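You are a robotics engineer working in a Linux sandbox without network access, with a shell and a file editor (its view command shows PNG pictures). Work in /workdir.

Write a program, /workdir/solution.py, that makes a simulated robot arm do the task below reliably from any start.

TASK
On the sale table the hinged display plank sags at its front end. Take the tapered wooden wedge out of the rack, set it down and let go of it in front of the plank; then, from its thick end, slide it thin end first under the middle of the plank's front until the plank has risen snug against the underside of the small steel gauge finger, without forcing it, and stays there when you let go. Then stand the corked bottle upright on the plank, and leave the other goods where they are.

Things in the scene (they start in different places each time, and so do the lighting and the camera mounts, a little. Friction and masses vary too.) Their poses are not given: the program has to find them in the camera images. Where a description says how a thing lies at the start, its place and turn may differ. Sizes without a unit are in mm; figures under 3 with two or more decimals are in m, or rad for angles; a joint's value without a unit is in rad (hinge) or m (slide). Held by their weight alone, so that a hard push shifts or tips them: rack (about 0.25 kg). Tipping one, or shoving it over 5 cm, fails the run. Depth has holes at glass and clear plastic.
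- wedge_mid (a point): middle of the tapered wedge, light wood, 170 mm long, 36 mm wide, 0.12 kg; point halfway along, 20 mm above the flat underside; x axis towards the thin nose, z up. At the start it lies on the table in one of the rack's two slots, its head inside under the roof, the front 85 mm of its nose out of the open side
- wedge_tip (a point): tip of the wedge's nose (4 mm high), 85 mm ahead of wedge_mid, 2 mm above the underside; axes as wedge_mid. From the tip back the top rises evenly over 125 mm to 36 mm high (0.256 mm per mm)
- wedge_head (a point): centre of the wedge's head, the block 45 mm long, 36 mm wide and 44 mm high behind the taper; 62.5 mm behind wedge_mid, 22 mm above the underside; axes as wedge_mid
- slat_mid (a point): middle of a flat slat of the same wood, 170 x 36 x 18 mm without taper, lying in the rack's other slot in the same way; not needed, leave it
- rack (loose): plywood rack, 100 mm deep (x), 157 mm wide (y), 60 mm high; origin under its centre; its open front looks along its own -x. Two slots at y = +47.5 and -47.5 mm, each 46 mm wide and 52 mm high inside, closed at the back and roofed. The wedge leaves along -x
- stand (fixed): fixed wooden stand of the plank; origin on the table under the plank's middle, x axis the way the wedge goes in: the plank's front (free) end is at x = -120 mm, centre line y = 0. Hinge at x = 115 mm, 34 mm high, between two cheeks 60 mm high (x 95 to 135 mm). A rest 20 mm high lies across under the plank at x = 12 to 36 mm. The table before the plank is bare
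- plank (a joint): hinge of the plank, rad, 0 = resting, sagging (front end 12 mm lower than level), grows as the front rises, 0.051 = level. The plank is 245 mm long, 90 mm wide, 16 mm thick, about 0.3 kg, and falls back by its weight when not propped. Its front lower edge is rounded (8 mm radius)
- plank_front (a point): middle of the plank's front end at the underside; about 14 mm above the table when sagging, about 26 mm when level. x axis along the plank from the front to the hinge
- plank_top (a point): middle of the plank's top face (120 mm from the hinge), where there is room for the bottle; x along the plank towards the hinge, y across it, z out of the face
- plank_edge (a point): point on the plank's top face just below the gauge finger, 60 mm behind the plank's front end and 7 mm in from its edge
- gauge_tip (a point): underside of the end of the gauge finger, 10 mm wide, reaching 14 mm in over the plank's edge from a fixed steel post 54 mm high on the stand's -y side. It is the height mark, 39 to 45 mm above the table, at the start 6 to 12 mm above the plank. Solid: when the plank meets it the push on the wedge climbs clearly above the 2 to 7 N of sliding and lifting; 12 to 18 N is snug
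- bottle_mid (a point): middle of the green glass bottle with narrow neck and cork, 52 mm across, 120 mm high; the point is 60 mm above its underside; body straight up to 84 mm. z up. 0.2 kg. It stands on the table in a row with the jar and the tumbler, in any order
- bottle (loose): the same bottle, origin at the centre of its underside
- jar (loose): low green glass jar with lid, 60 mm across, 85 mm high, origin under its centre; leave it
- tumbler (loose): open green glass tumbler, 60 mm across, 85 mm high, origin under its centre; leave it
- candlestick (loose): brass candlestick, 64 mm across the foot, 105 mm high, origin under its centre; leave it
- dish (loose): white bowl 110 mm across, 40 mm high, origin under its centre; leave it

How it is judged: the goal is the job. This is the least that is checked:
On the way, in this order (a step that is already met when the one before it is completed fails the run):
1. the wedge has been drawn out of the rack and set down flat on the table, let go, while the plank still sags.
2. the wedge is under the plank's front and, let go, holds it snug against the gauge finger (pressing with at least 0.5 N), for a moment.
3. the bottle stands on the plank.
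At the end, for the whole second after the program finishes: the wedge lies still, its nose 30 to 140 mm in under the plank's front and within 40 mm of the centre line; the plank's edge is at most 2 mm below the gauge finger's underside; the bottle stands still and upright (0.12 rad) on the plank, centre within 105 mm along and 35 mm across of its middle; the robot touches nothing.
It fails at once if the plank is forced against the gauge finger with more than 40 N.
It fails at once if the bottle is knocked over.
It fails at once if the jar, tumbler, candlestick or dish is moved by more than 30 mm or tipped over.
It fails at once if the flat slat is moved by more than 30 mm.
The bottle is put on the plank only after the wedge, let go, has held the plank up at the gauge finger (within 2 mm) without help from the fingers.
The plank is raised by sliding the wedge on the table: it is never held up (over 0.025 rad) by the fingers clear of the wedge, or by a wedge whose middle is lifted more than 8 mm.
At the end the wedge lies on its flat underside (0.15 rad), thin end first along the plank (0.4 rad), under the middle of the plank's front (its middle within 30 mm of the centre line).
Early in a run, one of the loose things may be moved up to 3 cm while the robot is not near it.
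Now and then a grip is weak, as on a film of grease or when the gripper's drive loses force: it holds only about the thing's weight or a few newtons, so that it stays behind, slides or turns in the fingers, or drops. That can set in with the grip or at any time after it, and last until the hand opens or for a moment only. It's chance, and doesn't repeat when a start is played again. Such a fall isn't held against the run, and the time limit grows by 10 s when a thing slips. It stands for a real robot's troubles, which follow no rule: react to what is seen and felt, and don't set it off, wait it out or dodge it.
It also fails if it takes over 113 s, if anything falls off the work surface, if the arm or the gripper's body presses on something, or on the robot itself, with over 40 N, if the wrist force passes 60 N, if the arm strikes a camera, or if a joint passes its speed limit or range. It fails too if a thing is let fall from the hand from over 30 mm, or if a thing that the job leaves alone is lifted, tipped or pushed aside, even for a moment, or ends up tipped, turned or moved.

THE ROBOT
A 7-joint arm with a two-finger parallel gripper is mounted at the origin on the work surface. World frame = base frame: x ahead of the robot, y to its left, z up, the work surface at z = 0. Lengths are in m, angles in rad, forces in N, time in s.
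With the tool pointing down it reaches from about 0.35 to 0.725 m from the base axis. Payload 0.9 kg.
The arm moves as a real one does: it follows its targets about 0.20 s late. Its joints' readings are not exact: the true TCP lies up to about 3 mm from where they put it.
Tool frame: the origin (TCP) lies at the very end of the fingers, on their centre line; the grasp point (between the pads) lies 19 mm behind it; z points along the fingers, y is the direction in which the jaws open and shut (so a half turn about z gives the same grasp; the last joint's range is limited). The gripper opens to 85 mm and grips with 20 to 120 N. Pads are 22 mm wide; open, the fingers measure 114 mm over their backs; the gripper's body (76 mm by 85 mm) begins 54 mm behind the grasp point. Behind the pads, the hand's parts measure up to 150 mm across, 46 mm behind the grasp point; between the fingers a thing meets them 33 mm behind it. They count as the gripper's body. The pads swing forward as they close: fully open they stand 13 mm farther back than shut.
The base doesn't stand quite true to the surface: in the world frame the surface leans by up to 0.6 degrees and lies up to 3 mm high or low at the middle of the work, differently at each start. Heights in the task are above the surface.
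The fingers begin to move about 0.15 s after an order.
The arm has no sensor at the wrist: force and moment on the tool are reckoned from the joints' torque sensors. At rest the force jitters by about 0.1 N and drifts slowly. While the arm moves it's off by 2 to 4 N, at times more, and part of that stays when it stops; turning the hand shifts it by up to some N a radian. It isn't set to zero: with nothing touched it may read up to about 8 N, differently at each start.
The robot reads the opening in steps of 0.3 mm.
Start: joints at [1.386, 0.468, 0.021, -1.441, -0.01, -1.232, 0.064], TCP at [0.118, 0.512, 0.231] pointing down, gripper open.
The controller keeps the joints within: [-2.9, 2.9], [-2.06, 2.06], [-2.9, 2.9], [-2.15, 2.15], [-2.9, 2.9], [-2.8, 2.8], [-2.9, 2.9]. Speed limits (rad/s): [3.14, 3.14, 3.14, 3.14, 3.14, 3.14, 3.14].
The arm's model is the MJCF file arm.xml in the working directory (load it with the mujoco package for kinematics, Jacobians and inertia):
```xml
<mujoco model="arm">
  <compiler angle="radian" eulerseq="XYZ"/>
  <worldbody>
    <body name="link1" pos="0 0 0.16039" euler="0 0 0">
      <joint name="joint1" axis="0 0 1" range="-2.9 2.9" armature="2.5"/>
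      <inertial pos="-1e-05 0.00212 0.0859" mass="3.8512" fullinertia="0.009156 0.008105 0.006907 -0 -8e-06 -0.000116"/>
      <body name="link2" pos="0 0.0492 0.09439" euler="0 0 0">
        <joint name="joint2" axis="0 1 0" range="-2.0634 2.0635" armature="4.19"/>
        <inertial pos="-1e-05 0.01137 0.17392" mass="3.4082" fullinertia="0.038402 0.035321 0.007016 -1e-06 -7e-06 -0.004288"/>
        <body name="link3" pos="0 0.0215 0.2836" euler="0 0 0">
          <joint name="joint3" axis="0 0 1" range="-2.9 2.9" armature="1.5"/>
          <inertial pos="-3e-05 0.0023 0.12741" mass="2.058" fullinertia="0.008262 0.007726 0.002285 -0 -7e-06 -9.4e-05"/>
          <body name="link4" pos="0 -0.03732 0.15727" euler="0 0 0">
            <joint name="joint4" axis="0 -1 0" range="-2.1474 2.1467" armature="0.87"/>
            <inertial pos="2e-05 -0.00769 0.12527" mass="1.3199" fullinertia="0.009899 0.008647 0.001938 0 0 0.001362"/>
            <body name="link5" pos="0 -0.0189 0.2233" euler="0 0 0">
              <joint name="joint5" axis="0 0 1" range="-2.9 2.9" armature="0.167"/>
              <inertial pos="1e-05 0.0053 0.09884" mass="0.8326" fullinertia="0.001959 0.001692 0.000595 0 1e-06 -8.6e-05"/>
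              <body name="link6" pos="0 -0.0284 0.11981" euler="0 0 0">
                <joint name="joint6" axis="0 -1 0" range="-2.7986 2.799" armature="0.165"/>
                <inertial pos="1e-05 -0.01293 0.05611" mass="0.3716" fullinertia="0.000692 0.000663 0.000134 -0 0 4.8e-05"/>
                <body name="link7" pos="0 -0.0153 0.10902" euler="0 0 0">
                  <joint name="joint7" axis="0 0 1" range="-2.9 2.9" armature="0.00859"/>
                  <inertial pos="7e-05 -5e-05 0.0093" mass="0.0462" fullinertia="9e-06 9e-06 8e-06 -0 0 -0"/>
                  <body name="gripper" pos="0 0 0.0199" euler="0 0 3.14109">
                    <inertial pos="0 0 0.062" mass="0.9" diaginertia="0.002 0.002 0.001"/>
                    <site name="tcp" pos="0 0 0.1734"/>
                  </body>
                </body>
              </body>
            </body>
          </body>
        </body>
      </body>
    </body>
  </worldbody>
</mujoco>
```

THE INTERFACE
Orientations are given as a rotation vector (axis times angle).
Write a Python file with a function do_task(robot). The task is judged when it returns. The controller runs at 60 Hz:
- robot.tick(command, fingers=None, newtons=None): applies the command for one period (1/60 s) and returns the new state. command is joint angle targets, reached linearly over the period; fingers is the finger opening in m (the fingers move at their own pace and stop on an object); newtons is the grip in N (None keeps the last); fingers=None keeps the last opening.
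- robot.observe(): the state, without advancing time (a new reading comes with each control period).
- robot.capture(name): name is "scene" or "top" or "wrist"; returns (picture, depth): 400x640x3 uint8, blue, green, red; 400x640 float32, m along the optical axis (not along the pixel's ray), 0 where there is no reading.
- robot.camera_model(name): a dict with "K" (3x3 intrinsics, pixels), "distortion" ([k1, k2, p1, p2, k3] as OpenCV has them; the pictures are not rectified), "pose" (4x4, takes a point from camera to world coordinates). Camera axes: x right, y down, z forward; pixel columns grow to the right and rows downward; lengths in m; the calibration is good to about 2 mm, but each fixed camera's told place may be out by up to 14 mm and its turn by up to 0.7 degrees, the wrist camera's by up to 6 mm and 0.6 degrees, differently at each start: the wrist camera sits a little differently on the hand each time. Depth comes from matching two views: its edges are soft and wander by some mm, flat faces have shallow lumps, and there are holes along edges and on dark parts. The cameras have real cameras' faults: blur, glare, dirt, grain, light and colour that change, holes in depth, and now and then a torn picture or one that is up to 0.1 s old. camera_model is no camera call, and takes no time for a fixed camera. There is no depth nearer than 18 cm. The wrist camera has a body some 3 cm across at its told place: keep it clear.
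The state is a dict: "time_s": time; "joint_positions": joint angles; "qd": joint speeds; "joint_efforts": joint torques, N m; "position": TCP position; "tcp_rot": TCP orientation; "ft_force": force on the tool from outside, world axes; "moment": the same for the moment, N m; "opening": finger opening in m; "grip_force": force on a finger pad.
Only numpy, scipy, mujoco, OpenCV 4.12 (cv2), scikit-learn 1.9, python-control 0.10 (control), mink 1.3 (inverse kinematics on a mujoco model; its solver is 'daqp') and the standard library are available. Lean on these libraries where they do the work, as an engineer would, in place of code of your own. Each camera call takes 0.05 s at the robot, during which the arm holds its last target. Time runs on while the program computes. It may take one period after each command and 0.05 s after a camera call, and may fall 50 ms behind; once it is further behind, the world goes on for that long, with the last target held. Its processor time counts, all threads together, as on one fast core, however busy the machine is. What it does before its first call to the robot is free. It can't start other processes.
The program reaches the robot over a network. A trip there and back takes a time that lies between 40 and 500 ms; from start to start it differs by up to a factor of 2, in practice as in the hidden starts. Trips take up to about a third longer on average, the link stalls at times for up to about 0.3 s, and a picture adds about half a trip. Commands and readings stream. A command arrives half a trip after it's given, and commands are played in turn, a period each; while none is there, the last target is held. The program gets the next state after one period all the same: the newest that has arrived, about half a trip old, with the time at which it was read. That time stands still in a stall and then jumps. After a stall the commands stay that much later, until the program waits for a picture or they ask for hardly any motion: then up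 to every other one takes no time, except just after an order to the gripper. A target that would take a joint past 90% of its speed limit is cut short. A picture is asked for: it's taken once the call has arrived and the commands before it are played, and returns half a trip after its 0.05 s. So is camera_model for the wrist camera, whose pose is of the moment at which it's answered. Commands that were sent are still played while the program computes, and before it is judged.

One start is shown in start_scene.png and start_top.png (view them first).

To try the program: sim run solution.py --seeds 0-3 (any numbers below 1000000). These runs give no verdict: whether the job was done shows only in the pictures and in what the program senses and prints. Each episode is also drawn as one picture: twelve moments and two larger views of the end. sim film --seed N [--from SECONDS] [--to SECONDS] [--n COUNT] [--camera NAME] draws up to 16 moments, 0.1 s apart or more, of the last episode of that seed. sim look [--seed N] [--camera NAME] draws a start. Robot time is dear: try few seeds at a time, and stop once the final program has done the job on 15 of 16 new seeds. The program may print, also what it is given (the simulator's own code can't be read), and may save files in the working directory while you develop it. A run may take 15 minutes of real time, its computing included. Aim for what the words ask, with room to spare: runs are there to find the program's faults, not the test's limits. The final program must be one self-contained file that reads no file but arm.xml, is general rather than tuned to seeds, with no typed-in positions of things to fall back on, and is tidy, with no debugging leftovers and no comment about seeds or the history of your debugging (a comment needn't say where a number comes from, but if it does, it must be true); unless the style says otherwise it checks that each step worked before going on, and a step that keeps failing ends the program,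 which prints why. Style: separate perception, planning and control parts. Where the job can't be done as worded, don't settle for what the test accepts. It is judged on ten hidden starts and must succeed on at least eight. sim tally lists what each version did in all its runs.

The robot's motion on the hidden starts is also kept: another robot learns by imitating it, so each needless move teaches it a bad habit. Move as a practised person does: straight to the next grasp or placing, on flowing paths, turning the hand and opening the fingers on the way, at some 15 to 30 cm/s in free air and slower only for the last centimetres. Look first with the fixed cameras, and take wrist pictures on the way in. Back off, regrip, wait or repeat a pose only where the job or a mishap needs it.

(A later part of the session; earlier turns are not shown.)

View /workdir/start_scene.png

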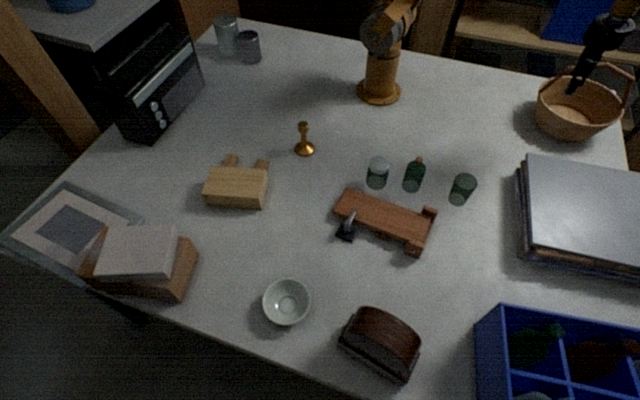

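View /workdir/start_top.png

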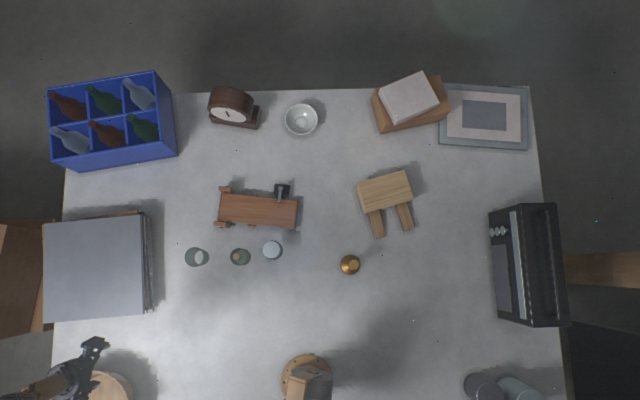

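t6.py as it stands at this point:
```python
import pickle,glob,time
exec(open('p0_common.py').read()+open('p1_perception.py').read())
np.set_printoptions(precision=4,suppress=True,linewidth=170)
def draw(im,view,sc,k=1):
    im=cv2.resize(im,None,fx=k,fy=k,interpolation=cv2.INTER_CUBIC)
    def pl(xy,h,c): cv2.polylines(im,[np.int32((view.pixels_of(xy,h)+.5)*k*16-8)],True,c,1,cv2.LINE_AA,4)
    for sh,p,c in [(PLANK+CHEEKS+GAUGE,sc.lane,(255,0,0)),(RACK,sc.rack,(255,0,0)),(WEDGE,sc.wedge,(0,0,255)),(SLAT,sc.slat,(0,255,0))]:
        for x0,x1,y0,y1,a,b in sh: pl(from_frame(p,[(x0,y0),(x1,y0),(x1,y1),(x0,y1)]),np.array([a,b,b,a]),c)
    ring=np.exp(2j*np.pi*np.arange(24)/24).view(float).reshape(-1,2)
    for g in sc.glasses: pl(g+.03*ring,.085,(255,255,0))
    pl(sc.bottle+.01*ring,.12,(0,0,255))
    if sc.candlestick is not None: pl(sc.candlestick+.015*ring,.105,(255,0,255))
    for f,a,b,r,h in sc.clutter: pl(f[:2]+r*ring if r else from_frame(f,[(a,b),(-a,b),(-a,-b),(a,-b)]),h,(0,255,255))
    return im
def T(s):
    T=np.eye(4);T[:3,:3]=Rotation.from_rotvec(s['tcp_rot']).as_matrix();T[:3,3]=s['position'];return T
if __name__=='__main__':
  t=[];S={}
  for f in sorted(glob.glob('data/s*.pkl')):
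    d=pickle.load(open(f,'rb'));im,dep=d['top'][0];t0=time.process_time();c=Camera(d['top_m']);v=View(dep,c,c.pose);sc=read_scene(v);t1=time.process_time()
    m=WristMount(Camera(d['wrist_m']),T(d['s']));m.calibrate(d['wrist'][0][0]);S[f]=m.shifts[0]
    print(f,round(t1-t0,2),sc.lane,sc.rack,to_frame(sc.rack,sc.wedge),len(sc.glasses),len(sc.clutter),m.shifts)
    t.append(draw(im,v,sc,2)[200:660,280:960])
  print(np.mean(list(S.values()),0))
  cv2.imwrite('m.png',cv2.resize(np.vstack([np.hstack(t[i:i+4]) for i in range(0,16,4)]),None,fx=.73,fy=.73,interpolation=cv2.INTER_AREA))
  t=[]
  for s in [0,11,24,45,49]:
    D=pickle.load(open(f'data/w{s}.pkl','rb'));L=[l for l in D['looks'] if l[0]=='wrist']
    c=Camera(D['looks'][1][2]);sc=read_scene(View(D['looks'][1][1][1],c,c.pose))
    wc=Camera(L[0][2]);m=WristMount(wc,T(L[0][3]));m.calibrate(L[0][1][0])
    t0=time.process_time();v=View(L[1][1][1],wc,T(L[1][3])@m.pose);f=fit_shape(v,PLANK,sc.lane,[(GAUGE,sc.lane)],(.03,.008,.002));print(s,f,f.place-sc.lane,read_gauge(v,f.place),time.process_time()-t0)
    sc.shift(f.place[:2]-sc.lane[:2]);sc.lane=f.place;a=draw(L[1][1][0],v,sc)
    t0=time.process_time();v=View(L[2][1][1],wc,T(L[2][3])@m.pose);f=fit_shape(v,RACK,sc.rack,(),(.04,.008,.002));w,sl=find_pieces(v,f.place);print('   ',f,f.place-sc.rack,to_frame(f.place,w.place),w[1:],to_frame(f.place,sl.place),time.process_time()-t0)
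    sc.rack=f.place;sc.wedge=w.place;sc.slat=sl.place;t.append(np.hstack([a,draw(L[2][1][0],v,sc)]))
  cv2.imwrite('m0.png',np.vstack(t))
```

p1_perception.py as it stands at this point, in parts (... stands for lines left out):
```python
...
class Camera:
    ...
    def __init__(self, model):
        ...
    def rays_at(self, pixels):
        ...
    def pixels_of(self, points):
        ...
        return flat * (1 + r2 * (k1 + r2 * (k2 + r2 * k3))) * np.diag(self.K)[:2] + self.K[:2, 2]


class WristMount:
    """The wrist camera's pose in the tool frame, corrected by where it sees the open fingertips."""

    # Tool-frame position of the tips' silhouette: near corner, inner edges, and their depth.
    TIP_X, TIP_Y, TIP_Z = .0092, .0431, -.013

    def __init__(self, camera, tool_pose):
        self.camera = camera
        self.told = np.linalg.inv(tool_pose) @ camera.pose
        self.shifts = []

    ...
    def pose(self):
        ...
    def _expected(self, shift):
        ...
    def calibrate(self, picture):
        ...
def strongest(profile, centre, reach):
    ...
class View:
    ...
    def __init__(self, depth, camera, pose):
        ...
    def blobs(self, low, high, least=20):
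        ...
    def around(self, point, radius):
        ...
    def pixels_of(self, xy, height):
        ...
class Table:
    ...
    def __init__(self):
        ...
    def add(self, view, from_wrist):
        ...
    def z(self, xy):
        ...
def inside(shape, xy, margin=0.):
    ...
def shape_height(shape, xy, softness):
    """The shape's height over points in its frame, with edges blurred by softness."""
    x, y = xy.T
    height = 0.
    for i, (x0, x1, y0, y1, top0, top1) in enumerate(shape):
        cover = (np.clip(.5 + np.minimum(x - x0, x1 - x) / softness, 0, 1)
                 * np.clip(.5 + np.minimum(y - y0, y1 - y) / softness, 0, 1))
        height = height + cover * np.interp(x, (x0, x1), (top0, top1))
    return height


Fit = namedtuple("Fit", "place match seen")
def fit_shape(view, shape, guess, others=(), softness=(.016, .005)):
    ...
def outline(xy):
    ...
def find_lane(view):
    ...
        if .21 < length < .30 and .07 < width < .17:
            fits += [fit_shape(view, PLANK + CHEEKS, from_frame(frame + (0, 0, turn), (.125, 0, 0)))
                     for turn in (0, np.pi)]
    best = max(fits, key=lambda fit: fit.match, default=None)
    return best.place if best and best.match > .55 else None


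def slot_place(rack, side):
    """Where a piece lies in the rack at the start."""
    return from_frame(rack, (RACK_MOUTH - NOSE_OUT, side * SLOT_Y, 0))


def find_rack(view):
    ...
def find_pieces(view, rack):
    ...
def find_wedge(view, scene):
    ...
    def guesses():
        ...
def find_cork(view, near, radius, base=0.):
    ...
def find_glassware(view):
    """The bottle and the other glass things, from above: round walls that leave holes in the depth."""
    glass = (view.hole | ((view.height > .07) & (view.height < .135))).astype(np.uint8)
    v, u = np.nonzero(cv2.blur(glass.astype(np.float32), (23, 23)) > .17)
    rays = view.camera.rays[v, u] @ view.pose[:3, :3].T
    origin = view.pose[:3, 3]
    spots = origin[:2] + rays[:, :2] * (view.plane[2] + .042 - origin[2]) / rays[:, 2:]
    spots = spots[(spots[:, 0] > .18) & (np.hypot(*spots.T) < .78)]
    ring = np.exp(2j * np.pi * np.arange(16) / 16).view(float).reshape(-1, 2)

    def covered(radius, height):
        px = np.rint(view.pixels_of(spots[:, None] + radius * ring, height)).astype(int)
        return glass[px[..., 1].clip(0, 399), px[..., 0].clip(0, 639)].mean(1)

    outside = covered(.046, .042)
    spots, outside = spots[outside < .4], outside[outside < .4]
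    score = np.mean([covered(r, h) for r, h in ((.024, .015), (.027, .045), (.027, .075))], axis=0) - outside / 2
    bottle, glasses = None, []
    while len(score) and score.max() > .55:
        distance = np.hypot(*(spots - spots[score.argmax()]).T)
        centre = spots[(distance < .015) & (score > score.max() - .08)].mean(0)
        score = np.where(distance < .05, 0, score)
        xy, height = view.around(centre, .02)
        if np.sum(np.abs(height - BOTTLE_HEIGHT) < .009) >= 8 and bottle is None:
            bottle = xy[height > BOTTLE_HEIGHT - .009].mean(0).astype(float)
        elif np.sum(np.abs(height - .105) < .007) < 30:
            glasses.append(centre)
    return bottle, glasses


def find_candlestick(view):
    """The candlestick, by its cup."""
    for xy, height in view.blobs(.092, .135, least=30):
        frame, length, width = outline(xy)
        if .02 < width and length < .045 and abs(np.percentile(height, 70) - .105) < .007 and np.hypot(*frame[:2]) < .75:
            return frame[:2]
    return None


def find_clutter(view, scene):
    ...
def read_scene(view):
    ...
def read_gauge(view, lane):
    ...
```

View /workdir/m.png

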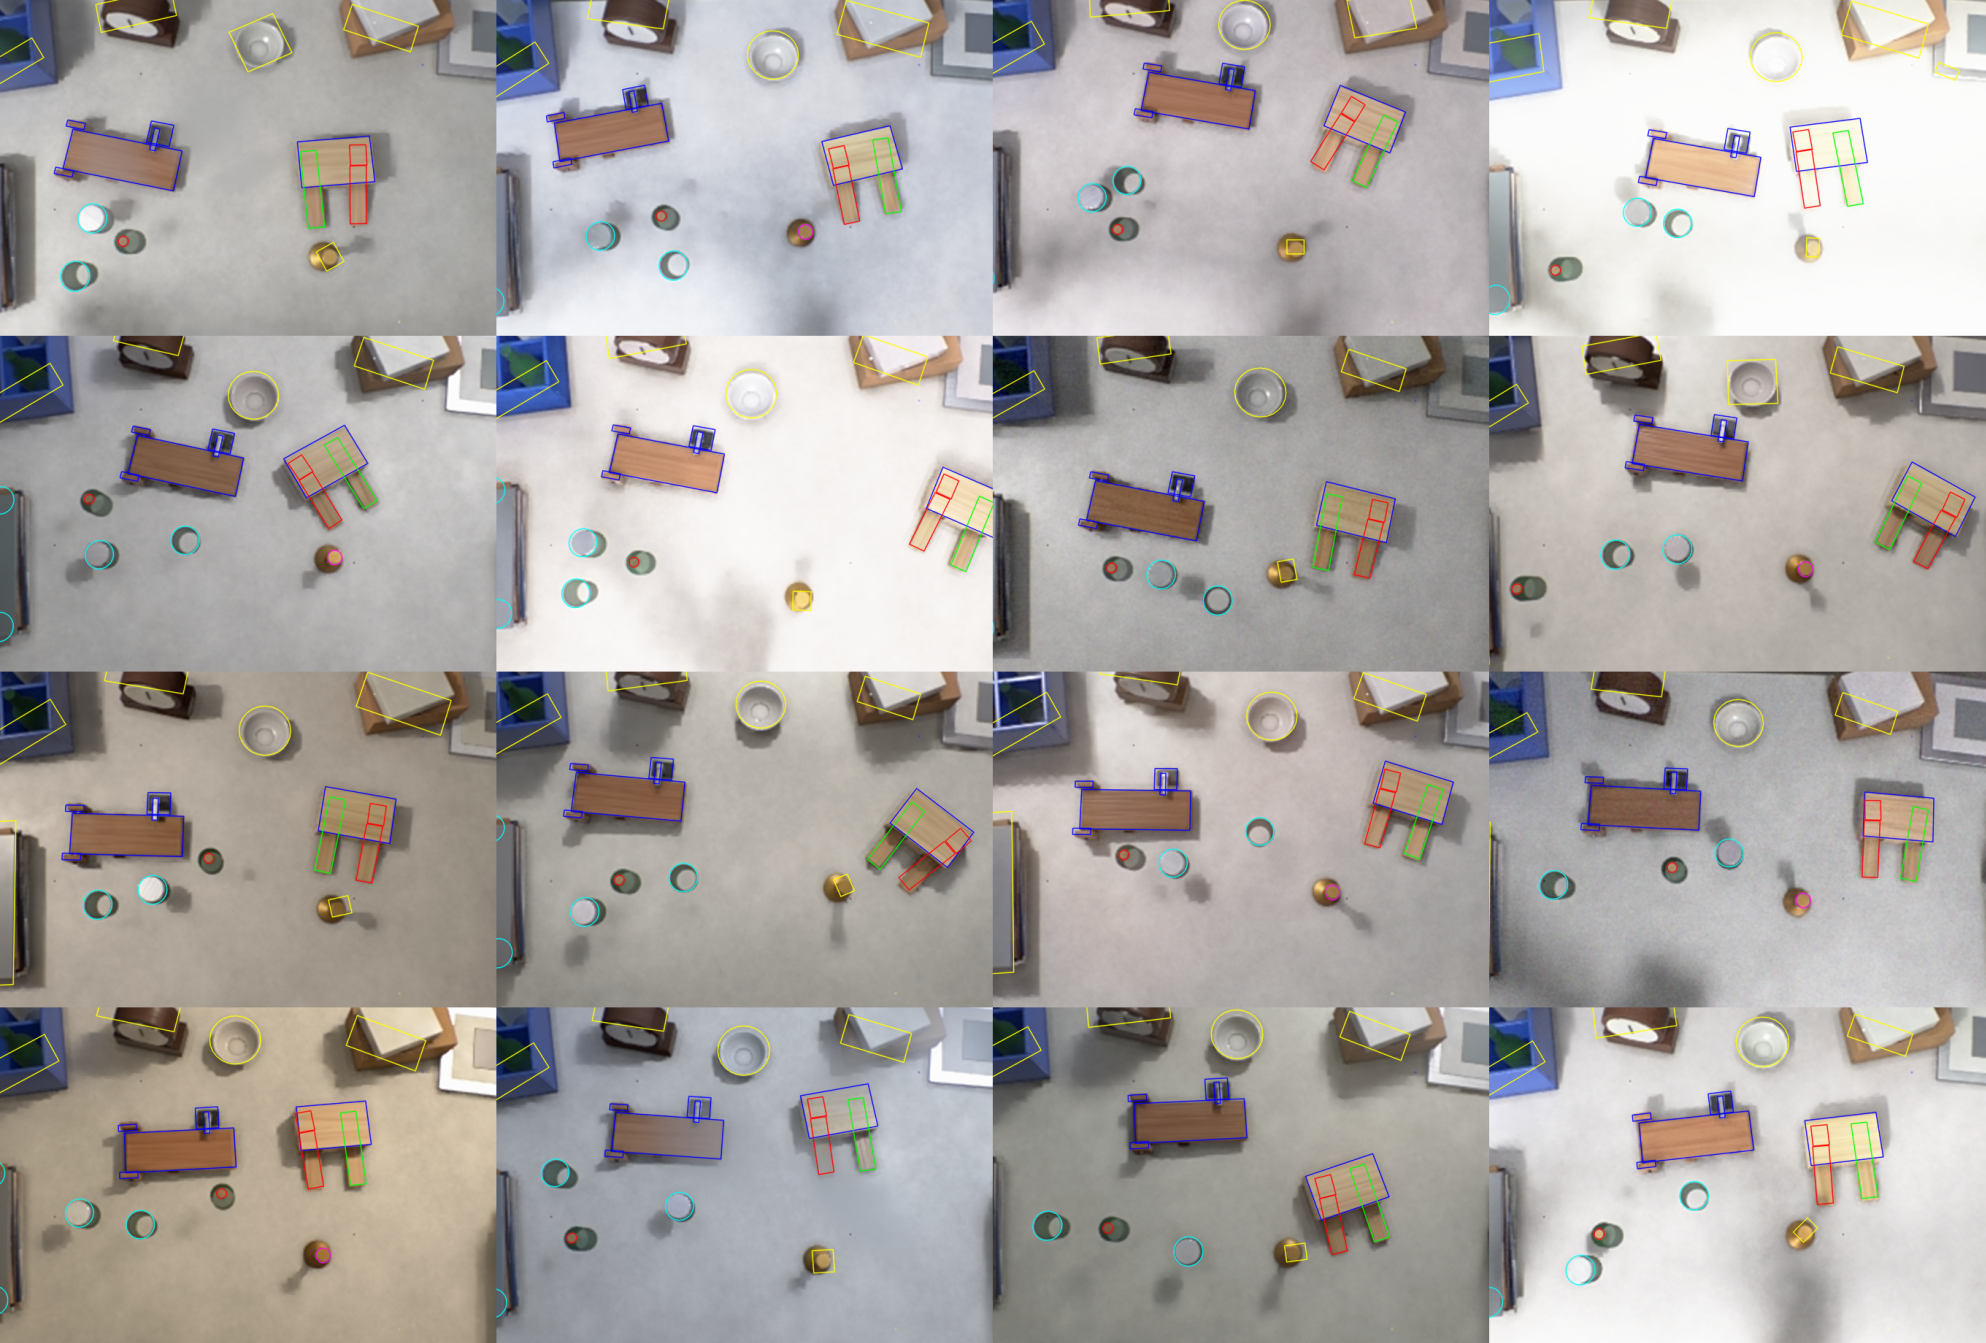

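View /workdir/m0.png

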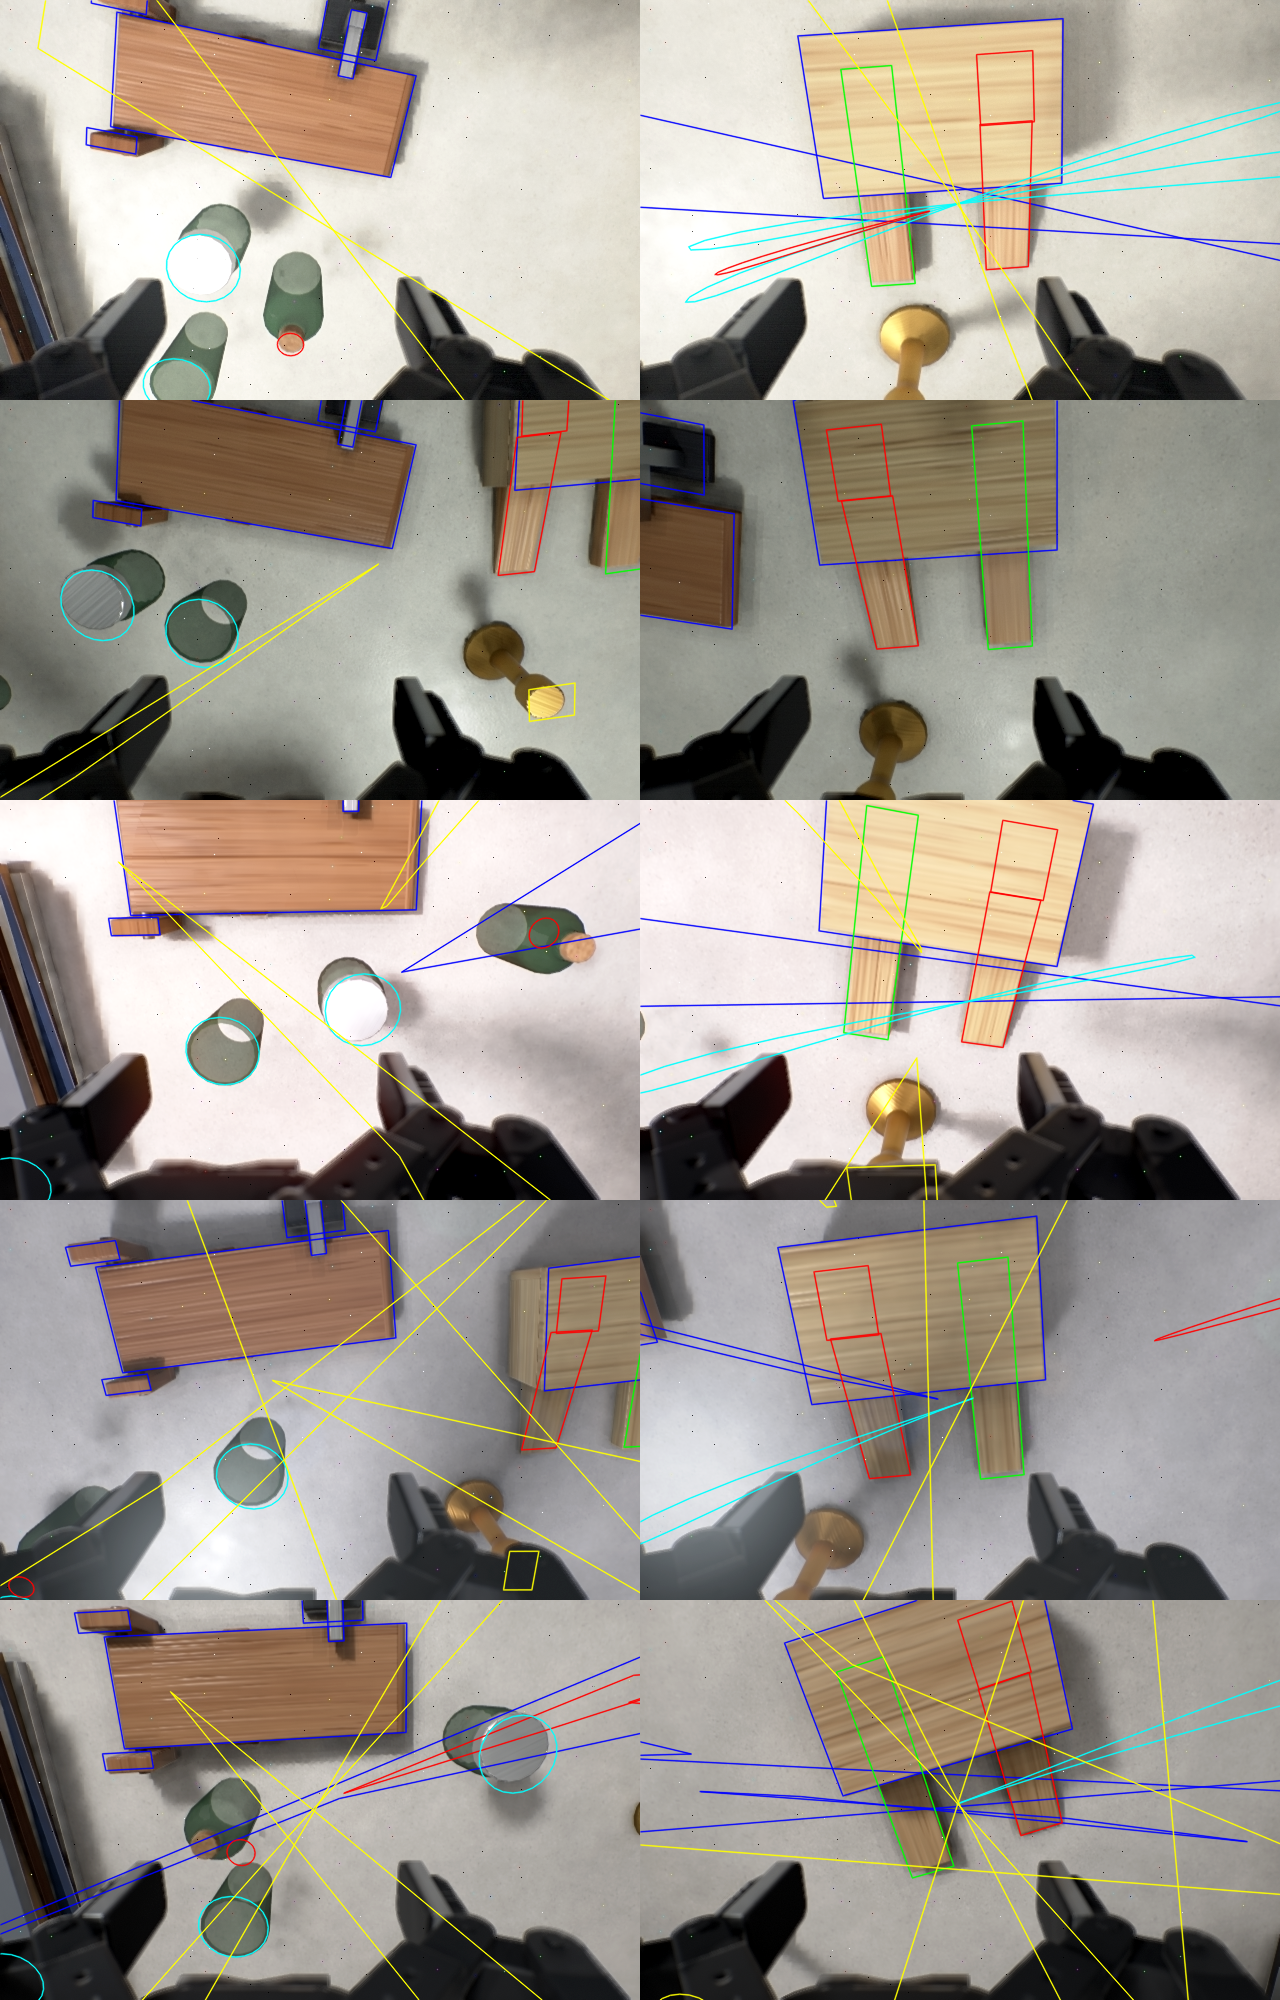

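```bash
cd /workdir; python - <<'E'
s=open('p1_perception.py').read()
s=s.replace('''    glass = (view.hole | ((view.height > .07) & (view.height < .135))).astype(np.uint8)
''','''    bulky = cv2.morphologyEx((view.height > .07).astype(np.uint8), cv2.MORPH_CLOSE, np.ones((3, 3), np.uint8))
    bulky = cv2.dilate(cv2.erode(bulky, np.ones((25, 25), np.uint8)), np.ones((41, 41), np.uint8))
    glass = (view.hole | ((view.height > .07) & (view.height < .135))) & (bulky == 0)
''')
s=s.replace('''        xy, height = view.around(centre, .02)
        if np.sum(np.abs(height - BOTTLE_HEIGHT) < .009) >= 8 and bottle is None:
            bottle = xy[height > BOTTLE_HEIGHT - .009].mean(0).astype(float)
        elif np.sum(np.abs(height - .105) < .007) < 30:
            glasses.append(centre)
''','''        xy, height = view.around(centre, .038)
        cork = (np.abs(height - BOTTLE_HEIGHT) < .009) & (np.hypot(*(xy - centre).T) < .022)
        lid, cup = np.abs(height - .085) < .007, np.abs(height - .104) < .007
        if 8 <= cork.sum() < 70 and cup.sum() < 30 and bottle is None:
            bottle = xy[cork].mean(0).astype(float)
        elif cup.sum() < 30:
            glasses.append(outline(xy[lid])[0][:2] if lid.sum() > 200 else centre)
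''')
s=s.replace('''    for xy, height in view.blobs(.092, .135, least=30):
        frame, length, width = outline(xy)
        if .02 < width and length < .045 and abs(np.percentile(height, 70) - .105) < .007 and np.hypot(*frame[:2]) < .75:
            return frame[:2]
''','''    for xy, height in view.blobs(.075, .25, least=30):
        frame, length, width = outline(xy)
        top = np.percentile(height, 85)
        if .02 < width and length < .055 and abs(top - .104) < .008 and np.hypot(*frame[:2]) < .75:
            return xy[height > top - .008].mean(0).astype(float)
''')
s=s.replace("    for i, (x0, x1, y0, y1, top0, top1) in enumerate(shape):","    for x0, x1, y0, y1, top0, top1 in shape:")
s=s.replace('''def slot_place(''','''def refine_lane(view, lane):
    """The stand from close by, by the plank's sides and front."""
    hinge_end = [(-.3, -.2, -.1, .1, 0, 0)]
    return fit_shape(view, PLANK, lane, [(GAUGE + hinge_end, lane)], (.03, .008, .002))


def slot_place(''')
s=s.replace("TIP_X, TIP_Y, TIP_Z = .0092, .0431, -.013","TIP_X, TIP_Y, TIP_Z = .0092, .0431, -.0135")
open('p1_perception.py','w').write(s)
E
cat > p2_planning.py <<'E'
# =============================================================================
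# Planning
# =============================================================================

REACH = (.31, .75)
ROOMY, TIGHT = .014, .001      # clearance that is plenty, and the least that is accepted
PAD_HALF_WIDTH = .011
OPEN_FOR_WEDGE, OPEN_TO_PUSH, OPEN_FOR_NECK = .054, .014, .050
NOSE_GRIP_HEIGHT, HEAD_GRIP_HEIGHT, NECK_GRIP_HEIGHT = .003, .024, .100
HEAD_GRIP_X = .150
PUSH_RUN_UP = .008             # gap between the fingers and the head before a push
OVERRUN = .014                 # the wedge may go this far past its expected snug depth
LAST_STRAIGHT = .010           # a steered wedge goes straight for this last stretch

Prism = namedtuple("Prism", "place half_x half_y radius height")


def prisms(shape, place):
    return [Prism(from_frame(place, ((x0 + x1) / 2, (y0 + y1) / 2, 0)), (x1 - x0) / 2, (y1 - y0) / 2, 0, max(a, b))
            for x0, x1, y0, y1, a, b in shape]


def obstacles(scene, *without):
    """The things on the table as upright prisms; those seen only from afar are a little oversize."""
    def cylinders(centre, *levels):
        return [] if centre is None else [Prism(np.r_[centre, 0], 0, 0, r + .003, h) for r, h in levels]

    things = {
        "plank": prisms([(*PLANK[0][:4], .046, .046)], scene.lane),
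        "stand": prisms(CHEEKS + GAUGE, scene.lane),
        "rack": prisms(RACK, scene.rack),
        "slat": prisms(SLAT, scene.slat),
        "wedge": prisms([(0, .07, -.018, .018, .022, .022), (.07, .125, -.018, .018, .036, .036), WEDGE[1]], scene.wedge),
        "bottle": cylinders(scene.bottle, (BOTTLE_RADIUS, BOTTLE_SHOULDER + .008), (.014, BOTTLE_HEIGHT)),
        "glasses": [p for glass in scene.glasses for p in cylinders(glass, (.030, .085))],
        "candlestick": cylinders(scene.candlestick, (.032, .009), (.022, .016), (.015, .105)),
        "clutter": [Prism(place, x, y, r + .008, h) for place, x, y, r, h in scene.clutter],
    }
    return [prism for name, group in things.items() if name not in without for prism in group]


def along(corners, spacing):
    """Points along a polyline."""
    corners = np.array(corners, float)
    return np.vstack([np.linspace(a, b, int(np.linalg.norm(b - a) / spacing) + 1, endpoint=False)
                      for a, b in itertools.pairwise(corners)] + [corners[-1:]])


def mirrored(points, *axes):
    for axis in axes:
        points = np.vstack([points, points * np.where(np.arange(3) == axis, -1, 1)])
    return np.unique(points, axis=0)


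@functools.cache
def hand_points(opening):
    """Points on the outside of the fingers, their linkage, the gripper's body and the camera."""
    y = opening / 2
    z = .057 - np.sqrt(.057 ** 2 - (y - .005) ** 2)  # the pads swing back as they open
    back = along([(.011, y, z), (.011, y + .008, z), (.011, y + .0145, z + .014), (.0135, y + .016, z + .032),
                  (.0135, y + .032, z + .046), (.0135, y + .032, z + .058), (.0135, .066, .095)], .013)
    link = along([(.0195, y + .012, z + .040), (.0195, y, z + .042), (.0195, .02, .073)], .015)
    body = [along([(0, .0425, h), (.038, .0425, h), (.038, 0, h)], .02) for h in (.073, .1, .13)]
    camera = np.array([.072, -.016, .144]) + .02 * np.array([(1, 0, 0), (0, 1, 0), (0, -1, 0), (0, 0, -1)])
    return np.vstack([mirrored(np.vstack([back, back * (0, 1, 1), link, *body]), 0, 1), camera])


WEDGE_POINTS = mirrored(np.vstack([along([(0, 0, 0), (0, .018, 0), (.17, .018, 0), (.17, 0, 0)], .012),
                                   along([(.125, .018, .044), (.17, .018, .044), (.17, 0, .044)], .02)]), 1)
BOTTLE_POINTS = np.array([(BOTTLE_RADIUS * np.cos(a), BOTTLE_RADIUS * np.sin(a), z)
                          for a in np.arange(12) * np.pi / 6 for z in (0, BOTTLE_SHOULDER)])


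def clearance(points, poses, things):
    """The least distance between a body's points, over some poses, and the prisms."""
    poses = np.atleast_2d(poses)
    world = (points @ rotation_of(poses).transpose(0, 2, 1) + poses[:, None, :3]).reshape(-1, 3)
    low, high, least = world.min(0), world.max(0), .05
    for place, half_x, half_y, radius, height in things:
        off_box = np.maximum(0, np.maximum(low[:2] - place[:2], place[:2] - high[:2]))
        if np.hypot(*off_box) - np.hypot(half_x, half_y) - radius > least or low[2] - height > least:
            continue
        near = world[world[:, 2] < height + least]
        x, y = (np.abs(to_frame(place, near[:, :2])) - (half_x, half_y)).T
        side = np.hypot(x.clip(0), y.clip(0)) + np.minimum(np.maximum(x, y), 0) - radius
        above = near[:, 2] - height
        distance = np.hypot(side.clip(0), above.clip(0)) + np.minimum(np.maximum(side, above), 0)
        least = distance.min(initial=least)
    return least


def hand_clearance(opening, poses, things):
    """The hand's clearance from the prisms and from the edges of the arm's reach."""
    radius = np.hypot(*np.atleast_2d(poses)[:, :2].T)
    return min(clearance(hand_points(opening), poses, things), REACH[1] - radius.max(), radius.min() - REACH[0])


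def choose(options):
    """The (cost, clearance checks, plan) with the best clearance less cost; None if all collide."""
    best_score, best = -np.inf, None
    for cost, checks, plan in sorted(options, key=lambda option: option[0]):
        if ROOMY - cost <= best_score:
            break
        room = ROOMY
        for check in checks:
            room = min(room, check())
            if room < TIGHT or room - cost <= best_score:
                break
        else:
            best_score, best = room - cost, plan
    return best


def smoothstep(t):
    t = np.clip(t, 0, 1)
    return t * t * (3 - 2 * t)


def held_at(wedge_poses, grip):
    """Poses of a hand that holds the wedge at the point grip of the wedge's frame."""
    hand = np.array(wedge_poses, float)
    hand[..., :3] += rotation_of(hand) @ grip
    return hand


def plan_route(start, goal, body, things, rise=0., drop=0.):
    """The lowest rounded path up, across and down that keeps a body's points clear.

    The path is vertical for at least rise after the start and drop before the goal.
    """
    goal = np.r_[goal[:3], start[3] + wrap(goal[3] - start[3]) if abs(goal[3] - start[3]) > 5 else goal[3], goal[4:]]
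    span = max(np.hypot(*(goal - start)[:2]), 1e-3)
    t = np.linspace(0, 1, 16)[:, None]

    def end(pose, vertical, corner, other, rounding):
        """From an end of the path round its corner."""
        if corner[2] - pose[2] < .002:
            return pose[None]
        leave = pose + (0, 0, vertical, 0, 0, 0)
        join = corner + (other - corner) * min(rounding / span, .5)
        return np.vstack([pose, (1 - t) ** 2 * leave + 2 * t * (1 - t) * corner + t ** 2 * join])

    def path(level, rounding):
        a, b = start.copy(), goal.copy()
        a[2] = max(start[2] + (rise + .012) * (rise > 0), level)
        b[2] = max(goal[2] + (drop + .012) * (drop > 0), level)
        return along(np.vstack([end(start, rise * (a[2] > start[2]), a, b, rounding),
                                end(goal, drop * (b[2] > goal[2]), b, a, rounding)[::-1]]), .02)

    def sparse(poses):
        length = path_length(poses)
        return interpolate(length, poses, np.linspace(0, length[-1], int(length[-1] / .01) + 2))

    wanted = min(ROOMY + .004, clearance(body, np.array([start, goal]), things) - .002)
    lowest = min(start[2], goal[2])
    tried = []
    for level, rounding in itertools.product(lowest + np.array([0, .04, .06, .08, .105, .13, .16]), (.12, .04)):
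        poses = path(level, rounding)
        tried.append((clearance(body, sparse(poses), things), poses))
        if tried[-1][0] >= wanted:
            return poses
    tried += [(clearance(body, sparse(poses), things), poses)
              for poses in (path(lowest + extra, .008) for extra in (.08, .13, .18))]
    room, poses = max(tried, key=lambda item: round(item[0], 3))
    if room < min(wanted, 0):
        raise StepFailed("there is no clear path for the hand")
    return poses


def path_length(poses):
    """Running length of a path, with turning counted as a distance."""
    steps = np.diff(poses, axis=0)
    steps = np.maximum(np.linalg.norm(steps[:, :3], axis=1), .16 * np.linalg.norm(steps[:, 3:], axis=1))
    return np.r_[0, np.cumsum(steps + 1e-9)]


def interpolate(length, poses, at):
    return np.stack([np.interp(at, length, column) for column in poses.T], -1)


def plan_grip(scene):
    """Where to take the wedge, in its frame: as near its centre of mass as the rack allows."""
    exposed = WEDGE_LENGTH - scene.wedge_in_rack()
    return np.array([min(.100, exposed - .026), 0, NOSE_GRIP_HEIGHT])


def plan_draw(scene, grip):
    """Hand poses that free the wedge and lift it a little.

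    It comes out of its slot straight or, if something stands in its way, with
    its nose raised and swung aside as far as the slot allows.
    """
    buried = scene.wedge_in_rack()
    if buried < -.02:
        return held_at(pose_at(scene.wedge, np.array([0, .014])), grip)
    start = to_frame(scene.rack, scene.wedge)
    slot = np.sign(from_frame(start, (WEDGE_LENGTH, 0))[1]) * SLOT_Y
    pulled = np.linspace(0, max(buried, 0) + .016, 40)
    left = buried - pulled
    settle = smoothstep(pulled / .02)

    def wedge_poses(swing, pitch):
        within = left.clip(.001)
        allowed = np.arcsin(np.minimum((SLOT_WIDTH - .004) / np.hypot(WEDGE_WIDTH, within), 1)) - np.arctan2(WEDGE_WIDTH, within)
        allowed[np.hypot(WEDGE_WIDTH, within) < SLOT_WIDTH - .004] = np.inf
        yaw = np.sign(swing) * np.minimum(allowed, abs(swing) * smoothstep(pulled / pulled[-1] * 1.3))
        rear = np.c_[RACK_MOUTH + left - (WEDGE_WIDTH / 2 * np.abs(np.sin(yaw))), slot + within / 2 * np.tan(yaw)]
        places = np.c_[rear - WEDGE_LENGTH * np.c_[np.cos(yaw), np.sin(yaw)], yaw]
        places += (1 - settle[:, None]) * (start - places[0])
        tilt = pitch * smoothstep(pulled / .035)
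        height = .002 * settle + WEDGE_LENGTH * np.sin(tilt) + .012 * (1 - (pulled[-1] - pulled) / .012).clip(0) ** 2
        places = from_frame(scene.rack, places)
        places[:, 2] += scene.wedge[2] - places[0, 2]
        return pose_at(places, height, tilt)

    things = obstacles(scene, "rack", "wedge")

    def option(swing, pitch):
        poses = wedge_poses(swing, pitch)
        checks = [lambda: clearance(WEDGE_POINTS, poses[8::2], things),
                  lambda: hand_clearance(WEDGE_WIDTH, held_at(poses[::3], grip), things)]
        return .008 * abs(swing) + .02 * pitch, checks, poses

    poses = choose(itertools.starmap(option, itertools.product((0, .15, -.15, .3, -.3, .5, -.5, .7, -.7), (0, .09))))
    if poses is None:
        raise StepFailed("there is no room to draw the wedge out of the rack")
    return held_at(poses, grip)


# The wedge in the lane: its centre line crosses the plank's front at y = offset,
# with the yaw skew, and its tip is depth past that point.
Stance = namedtuple("Stance", "depth offset skew")
Slide = namedtuple("Slide", "start end steered turn_from height roll")


class SlidePlanner:
    """Chooses where to set the wedge down and how to slide it in.

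    Where there is room the fingertips push on the back of the head, with the hand
    leaning away from anything tall. Where the straight lane is blocked, the wedge
    starts askew and is steered in by its head.
    """

    OFFSETS = (0, .008, -.008, .016, -.016)
    SKEWS = (0, .1, -.1, .19, -.19, .27, -.27)

    def __init__(self, scene):
        self.scene = scene
        self.near_wedge = obstacles(scene, "wedge", "plank")
        self.near_hand = obstacles(scene, "wedge")
        self.wedge_room = functools.cache(self._wedge_room)
        self.hand_room = functools.cache(self._hand_room)

    def stance_of(self, place):
        x, y, skew = to_frame(self.scene.lane, place)
        return Stance(-x / np.cos(skew), y - x * np.tan(skew), skew)

    def place_of(self, stance):
        depth, offset, skew = np.broadcast_arrays(*stance)
        return from_frame(self.scene.lane, np.stack([-depth * np.cos(skew), offset - depth * np.sin(skew), skew], -1))

    def end_stance(self, offset, skew):
        return Stance(self.scene.snug_depth(skew), offset, skew)

    @staticmethod
    def is_true(end, slack=0.):
        """Whether the wedge ends along the plank and under the middle of its front."""
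        middle, tip = (end.offset + (x - end.depth) * np.sin(end.skew) for x in (WEDGE_LENGTH / 2, 0))
        return abs(end.skew) < .28 + 8 * slack and abs(middle) < .019 + slack and abs(tip) < .028 + slack

    def stances(self, start, end, turn_from, count):
        """The way from start to the last straight stretch."""
        t = np.linspace(0, 1, count)
        turned = smoothstep((t - turn_from) / (1 - turn_from))
        return Stance(start.depth + t * max(end.depth - LAST_STRAIGHT - start.depth, 0),
                      start.offset + turned * (end.offset - start.offset), start.skew + turned * (end.skew - start.skew))

    def hand_poses(self, slide, stance):
        """Poses of the hand at the wedge's thick end."""
        at = (HEAD_GRIP_X, 0, 0) if slide.steered else (WEDGE_LENGTH + PAD_HALF_WIDTH, .01 * np.sin(slide.roll), 0)
        return held_at(pose_at(self.place_of(stance), slide.height), at) + (0, 0, 0, 0, 0, slide.roll)

    def _sweep(self, start, end, turn_from):
        way = self.stances(start, end, turn_from, 12)
        return Stance(*(np.r_[column, last] for column, last in zip(way, end._replace(depth=end.depth + OVERRUN / 2))))

    def _wedge_room(self, start, end, turn_from):
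        way = self._sweep(start, end, turn_from)
        if np.any((way.depth - self.scene.snug_depth(way.skew))[:-2] > -LAST_STRAIGHT / 2) and start[1:] != end[1:]:
            return -1.
        return clearance(WEDGE_POINTS, pose_at(self.place_of(way), 0), self.near_wedge)

    def _hand_room(self, slide):
        start = slide.start if slide.steered else slide.start._replace(depth=slide.start.depth - PUSH_RUN_UP)
        poses = self.hand_poses(slide, self._sweep(start, slide.end, slide.turn_from))
        if not slide.steered:
            return hand_clearance(OPEN_TO_PUSH, poses, self.near_hand)
        return min(hand_clearance(WEDGE_WIDTH + .012, poses[[0, -1]], self.near_hand),
                   hand_clearance(WEDGE_WIDTH, poses, self.near_hand))

    def _option(self, slide, cost):
        cost += .15 * abs(slide.end.offset) + .011 * abs(slide.end.skew)
        return cost, [functools.partial(self.wedge_room, slide.start, slide.end, slide.turn_from),
                      functools.partial(self.hand_room, slide)], slide

    def _pushes(self, start, slack):
        end = self.end_stance(start.offset, start.skew)
        if self.is_true(end, slack):
            for height, roll in itertools.product((.016, .028), (0, .3, -.3, .55, -.55)):
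                yield self._option(Slide(start, end, False, 0., height, roll), .003 * abs(roll) + .02 * (height - .016))

    def _steerings(self, start):
        if abs(start.skew) < 1.35 and abs(start.offset) < .09 and start.depth > -.25:
            for offset, skew, turn_from in itertools.product(self.OFFSETS, self.SKEWS, (0., .4)):
                end = self.end_stance(offset, skew)
                if self.is_true(end):
                    yield self._option(Slide(start, end, True, turn_from, HEAD_GRIP_HEIGHT, 0.),
                                       .007 + .001 * abs(start.skew - skew) + .0005 * turn_from)

    def from_place(self, place):
        """The slide for a wedge that lies at a place, or None."""
        start = self.stance_of(place)
        return choose([*self._pushes(start, .006), *self._steerings(start)])

    def set_down(self, grip):
        """The place in front of the plank at which to let go of the wedge held at grip."""
        @functools.cache
        def room(start):
            pose = pose_at(self.place_of(start), 0)
            return min(clearance(WEDGE_POINTS, pose, self.near_wedge),
                       hand_clearance(OPEN_FOR_WEDGE, held_at(pose, grip), self.near_hand))

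        def start_at(gap, offset, skew):
            return Stance(-(gap + WEDGE_WIDTH / 2 * abs(np.sin(skew))) / np.cos(skew), offset, skew)

        def options(gaps, offsets, skews, slides):
            for gap, offset, skew in itertools.product(gaps, offsets, skews):
                start = start_at(gap, offset, skew)
                for cost, checks, slide in slides(start):
                    yield cost + .015 * gap, [functools.partial(room, start), *checks], slide

        slide = choose([*options((.012, .04, .07, .10, .13), self.OFFSETS, self.SKEWS, lambda s: self._pushes(s, 0.)),
                        *options((.012, .035), (0, .02, -.02), np.arange(-6, 7) * .2, self._steerings)])
        if slide is None:
            raise StepFailed("there is no room to set the wedge down in front of the plank")
        return self.place_of(slide.start)


def plan_bottle_grip(scene, yaw):
    """The hand's pose at the bottle's neck, turned from yaw as little as needed."""
    things = obstacles(scene, "bottle")
    azimuth = np.arctan2(scene.bottle[1], scene.bottle[0])
    yaw = np.clip(yaw, azimuth - 2.2, azimuth + 2.2)
    poses = [pose_at(np.r_[scene.bottle, yaw + turn], NECK_GRIP_HEIGHT) for turn in (0, .4, -.4, .8, -.8, 1.2, 1.6)]
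    pose = choose((.002 * abs(pose[3] - yaw), [functools.partial(clearance, hand_points(OPEN_FOR_NECK), pose, things)], pose)
                  for pose in poses if abs(pose[3] - azimuth) < 2.6)
    if pose is None:
        raise StepFailed("there is no room for the hand at the bottle")
    return pose


E
cat > t7.py <<'E'
import pickle,glob,time,sys
exec(open('t6.py').read().split("if __name__")[0]+open('p2_planning.py').read())
print(len(hand_points(.036)),len(WEDGE_POINTS))
for f in sorted(glob.glob('data/s*.pkl')):
    d=pickle.load(open(f,'rb'));im,dep=d['top'][0];c=Camera(d['top_m']);v=View(dep,c,c.pose);sc=read_scene(v)
    sc.wedge=slot_place(sc.rack,np.sign(to_frame(sc.rack,sc.wedge)[1]));sc.slat=slot_place(sc.rack,np.sign(to_frame(sc.rack,sc.slat)[1]))
    sc.gauge_height=.040
    print(f,len(sc.glasses),len(sc.clutter),'candle',to_frame(sc.wedge,sc.candlestick),'rack in lane',to_frame(sc.lane,sc.rack))
    try:
        t0=time.process_time();g=plan_grip(sc);dr=plan_draw(sc,g);t1=time.process_time();sp=SlidePlanner(sc);pl=sp.set_down(g);t2=time.process_time();sl=sp.from_place(pl);t3=time.process_time()
        body=np.vstack([hand_points(.036),WEDGE_POINTS-g]);r=plan_route(dr[-1],held_at(pose_at(pl,0),g),body,obstacles(sc,'wedge'),drop=.005);t4=time.process_time()
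        print('    t',np.diff([t0,t1,t2,t3,t4]).round(2),'draw',(dr[-1]-dr[0])[3:5],round(clearance(body,dr[8:],obstacles(sc,'wedge','rack')),4),'start',np.array(sl.start),'end',np.array(sl.end),sl[2:],'room',round(sp.wedge_room(sl.start,sl.end,sl.turn_from),4),round(sp.hand_room(sl),4),'carry',r[:,2].max().round(3))
    except StepFailed as e: print('   FAIL',e)
E
OMP_NUM_THREADS=1 python t7.py
```

```text
152 47
data/s0.pkl 2 7 candle [-0.0642  0.0881] rack in lane [0.3333 0.081  1.8456]
    t [0.01 0.06 0.   0.02] draw [0.15 0.  ] 0.0234 start [-0.012  0.     0.   ] end [0.0828 0.     0.    ] (False, 0.0, 0.016, 0) room 0.013 0.0369 carry 0.133
data/s1.pkl 2 6 candle [0.0012 0.1201] rack in lane [ 0.4138 -0.168   1.6009]
    t [0.   0.06 0.   0.04] draw [0. 0.] 0.0361 start [-0.012 -0.     0.   ] end [ 0.0828 -0.      0.    ] (False, 0.0, 0.016, 0) room 0.013 0.0343 carry 0.133
data/s10.pkl 2 7 candle [-0.187 -0.006] rack in lane [0.2508 0.0149 1.3391]
    t [0.   0.32 0.01 0.01] draw [0. 0.] 0.0438 start [-0.0206 -0.02   -0.4   ] end [0.081 0.    0.1  ] (True, 0.4, 0.024, 0.0) room 0.0169 0.0183 carry 0.108
data/s11.pkl 2 7 candle [-0.0818  0.0224] rack in lane [0.1422 0.0928 1.8664]
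    t [0.02 0.19 0.01 0.02] draw [0.5  0.09] 0.0032 start [-0.0747 -0.016  -0.19  ] end [ 0.0795 -0.016  -0.19  ] (False, 0.0, 0.028, 0) room 0.0101 0.0164 carry 0.133
data/s15.pkl 2 6 candle [-0.0563  0.0497] rack in lane [0.1807 0.069  2.2878]
    t [0.01 0.72 0.04 0.03] draw [0.3  0.09] 0.005 start [-0.0269 -0.02   -0.6   ] end [ 0.081 -0.016 -0.1  ] (True, 0.4, 0.024, 0.0) room 0.02 0.014 carry 0.133
data/s18.pkl 2 6 candle [-0.2044  0.2017] rack in lane [0.5457 0.0293 1.3313]
    t [0.   0.12 0.   0.  ] draw [0. 0.] 0.0438 start [-0.012 -0.     0.   ] end [ 0.0828 -0.      0.    ] (False, 0.0, 0.016, 0) room 0.013 0.05 carry 0.019
Traceback (most recent call last):
  File "/workdir/t7.py", line 8, in <module>
    print(f,len(sc.glasses),len(sc.clutter),'candle',to_frame(sc.wedge,sc.candlestick),'rack in lane',to_frame(sc.lane,sc.rack))
                                                     ~~~~~~~~^^^^^^^^^^^^^^^^^^^^^^^^^
  File "<string>", line 71, in to_frame
IndexError: too many indices for array: array is 0-dimensional, but 1 were indexed
```

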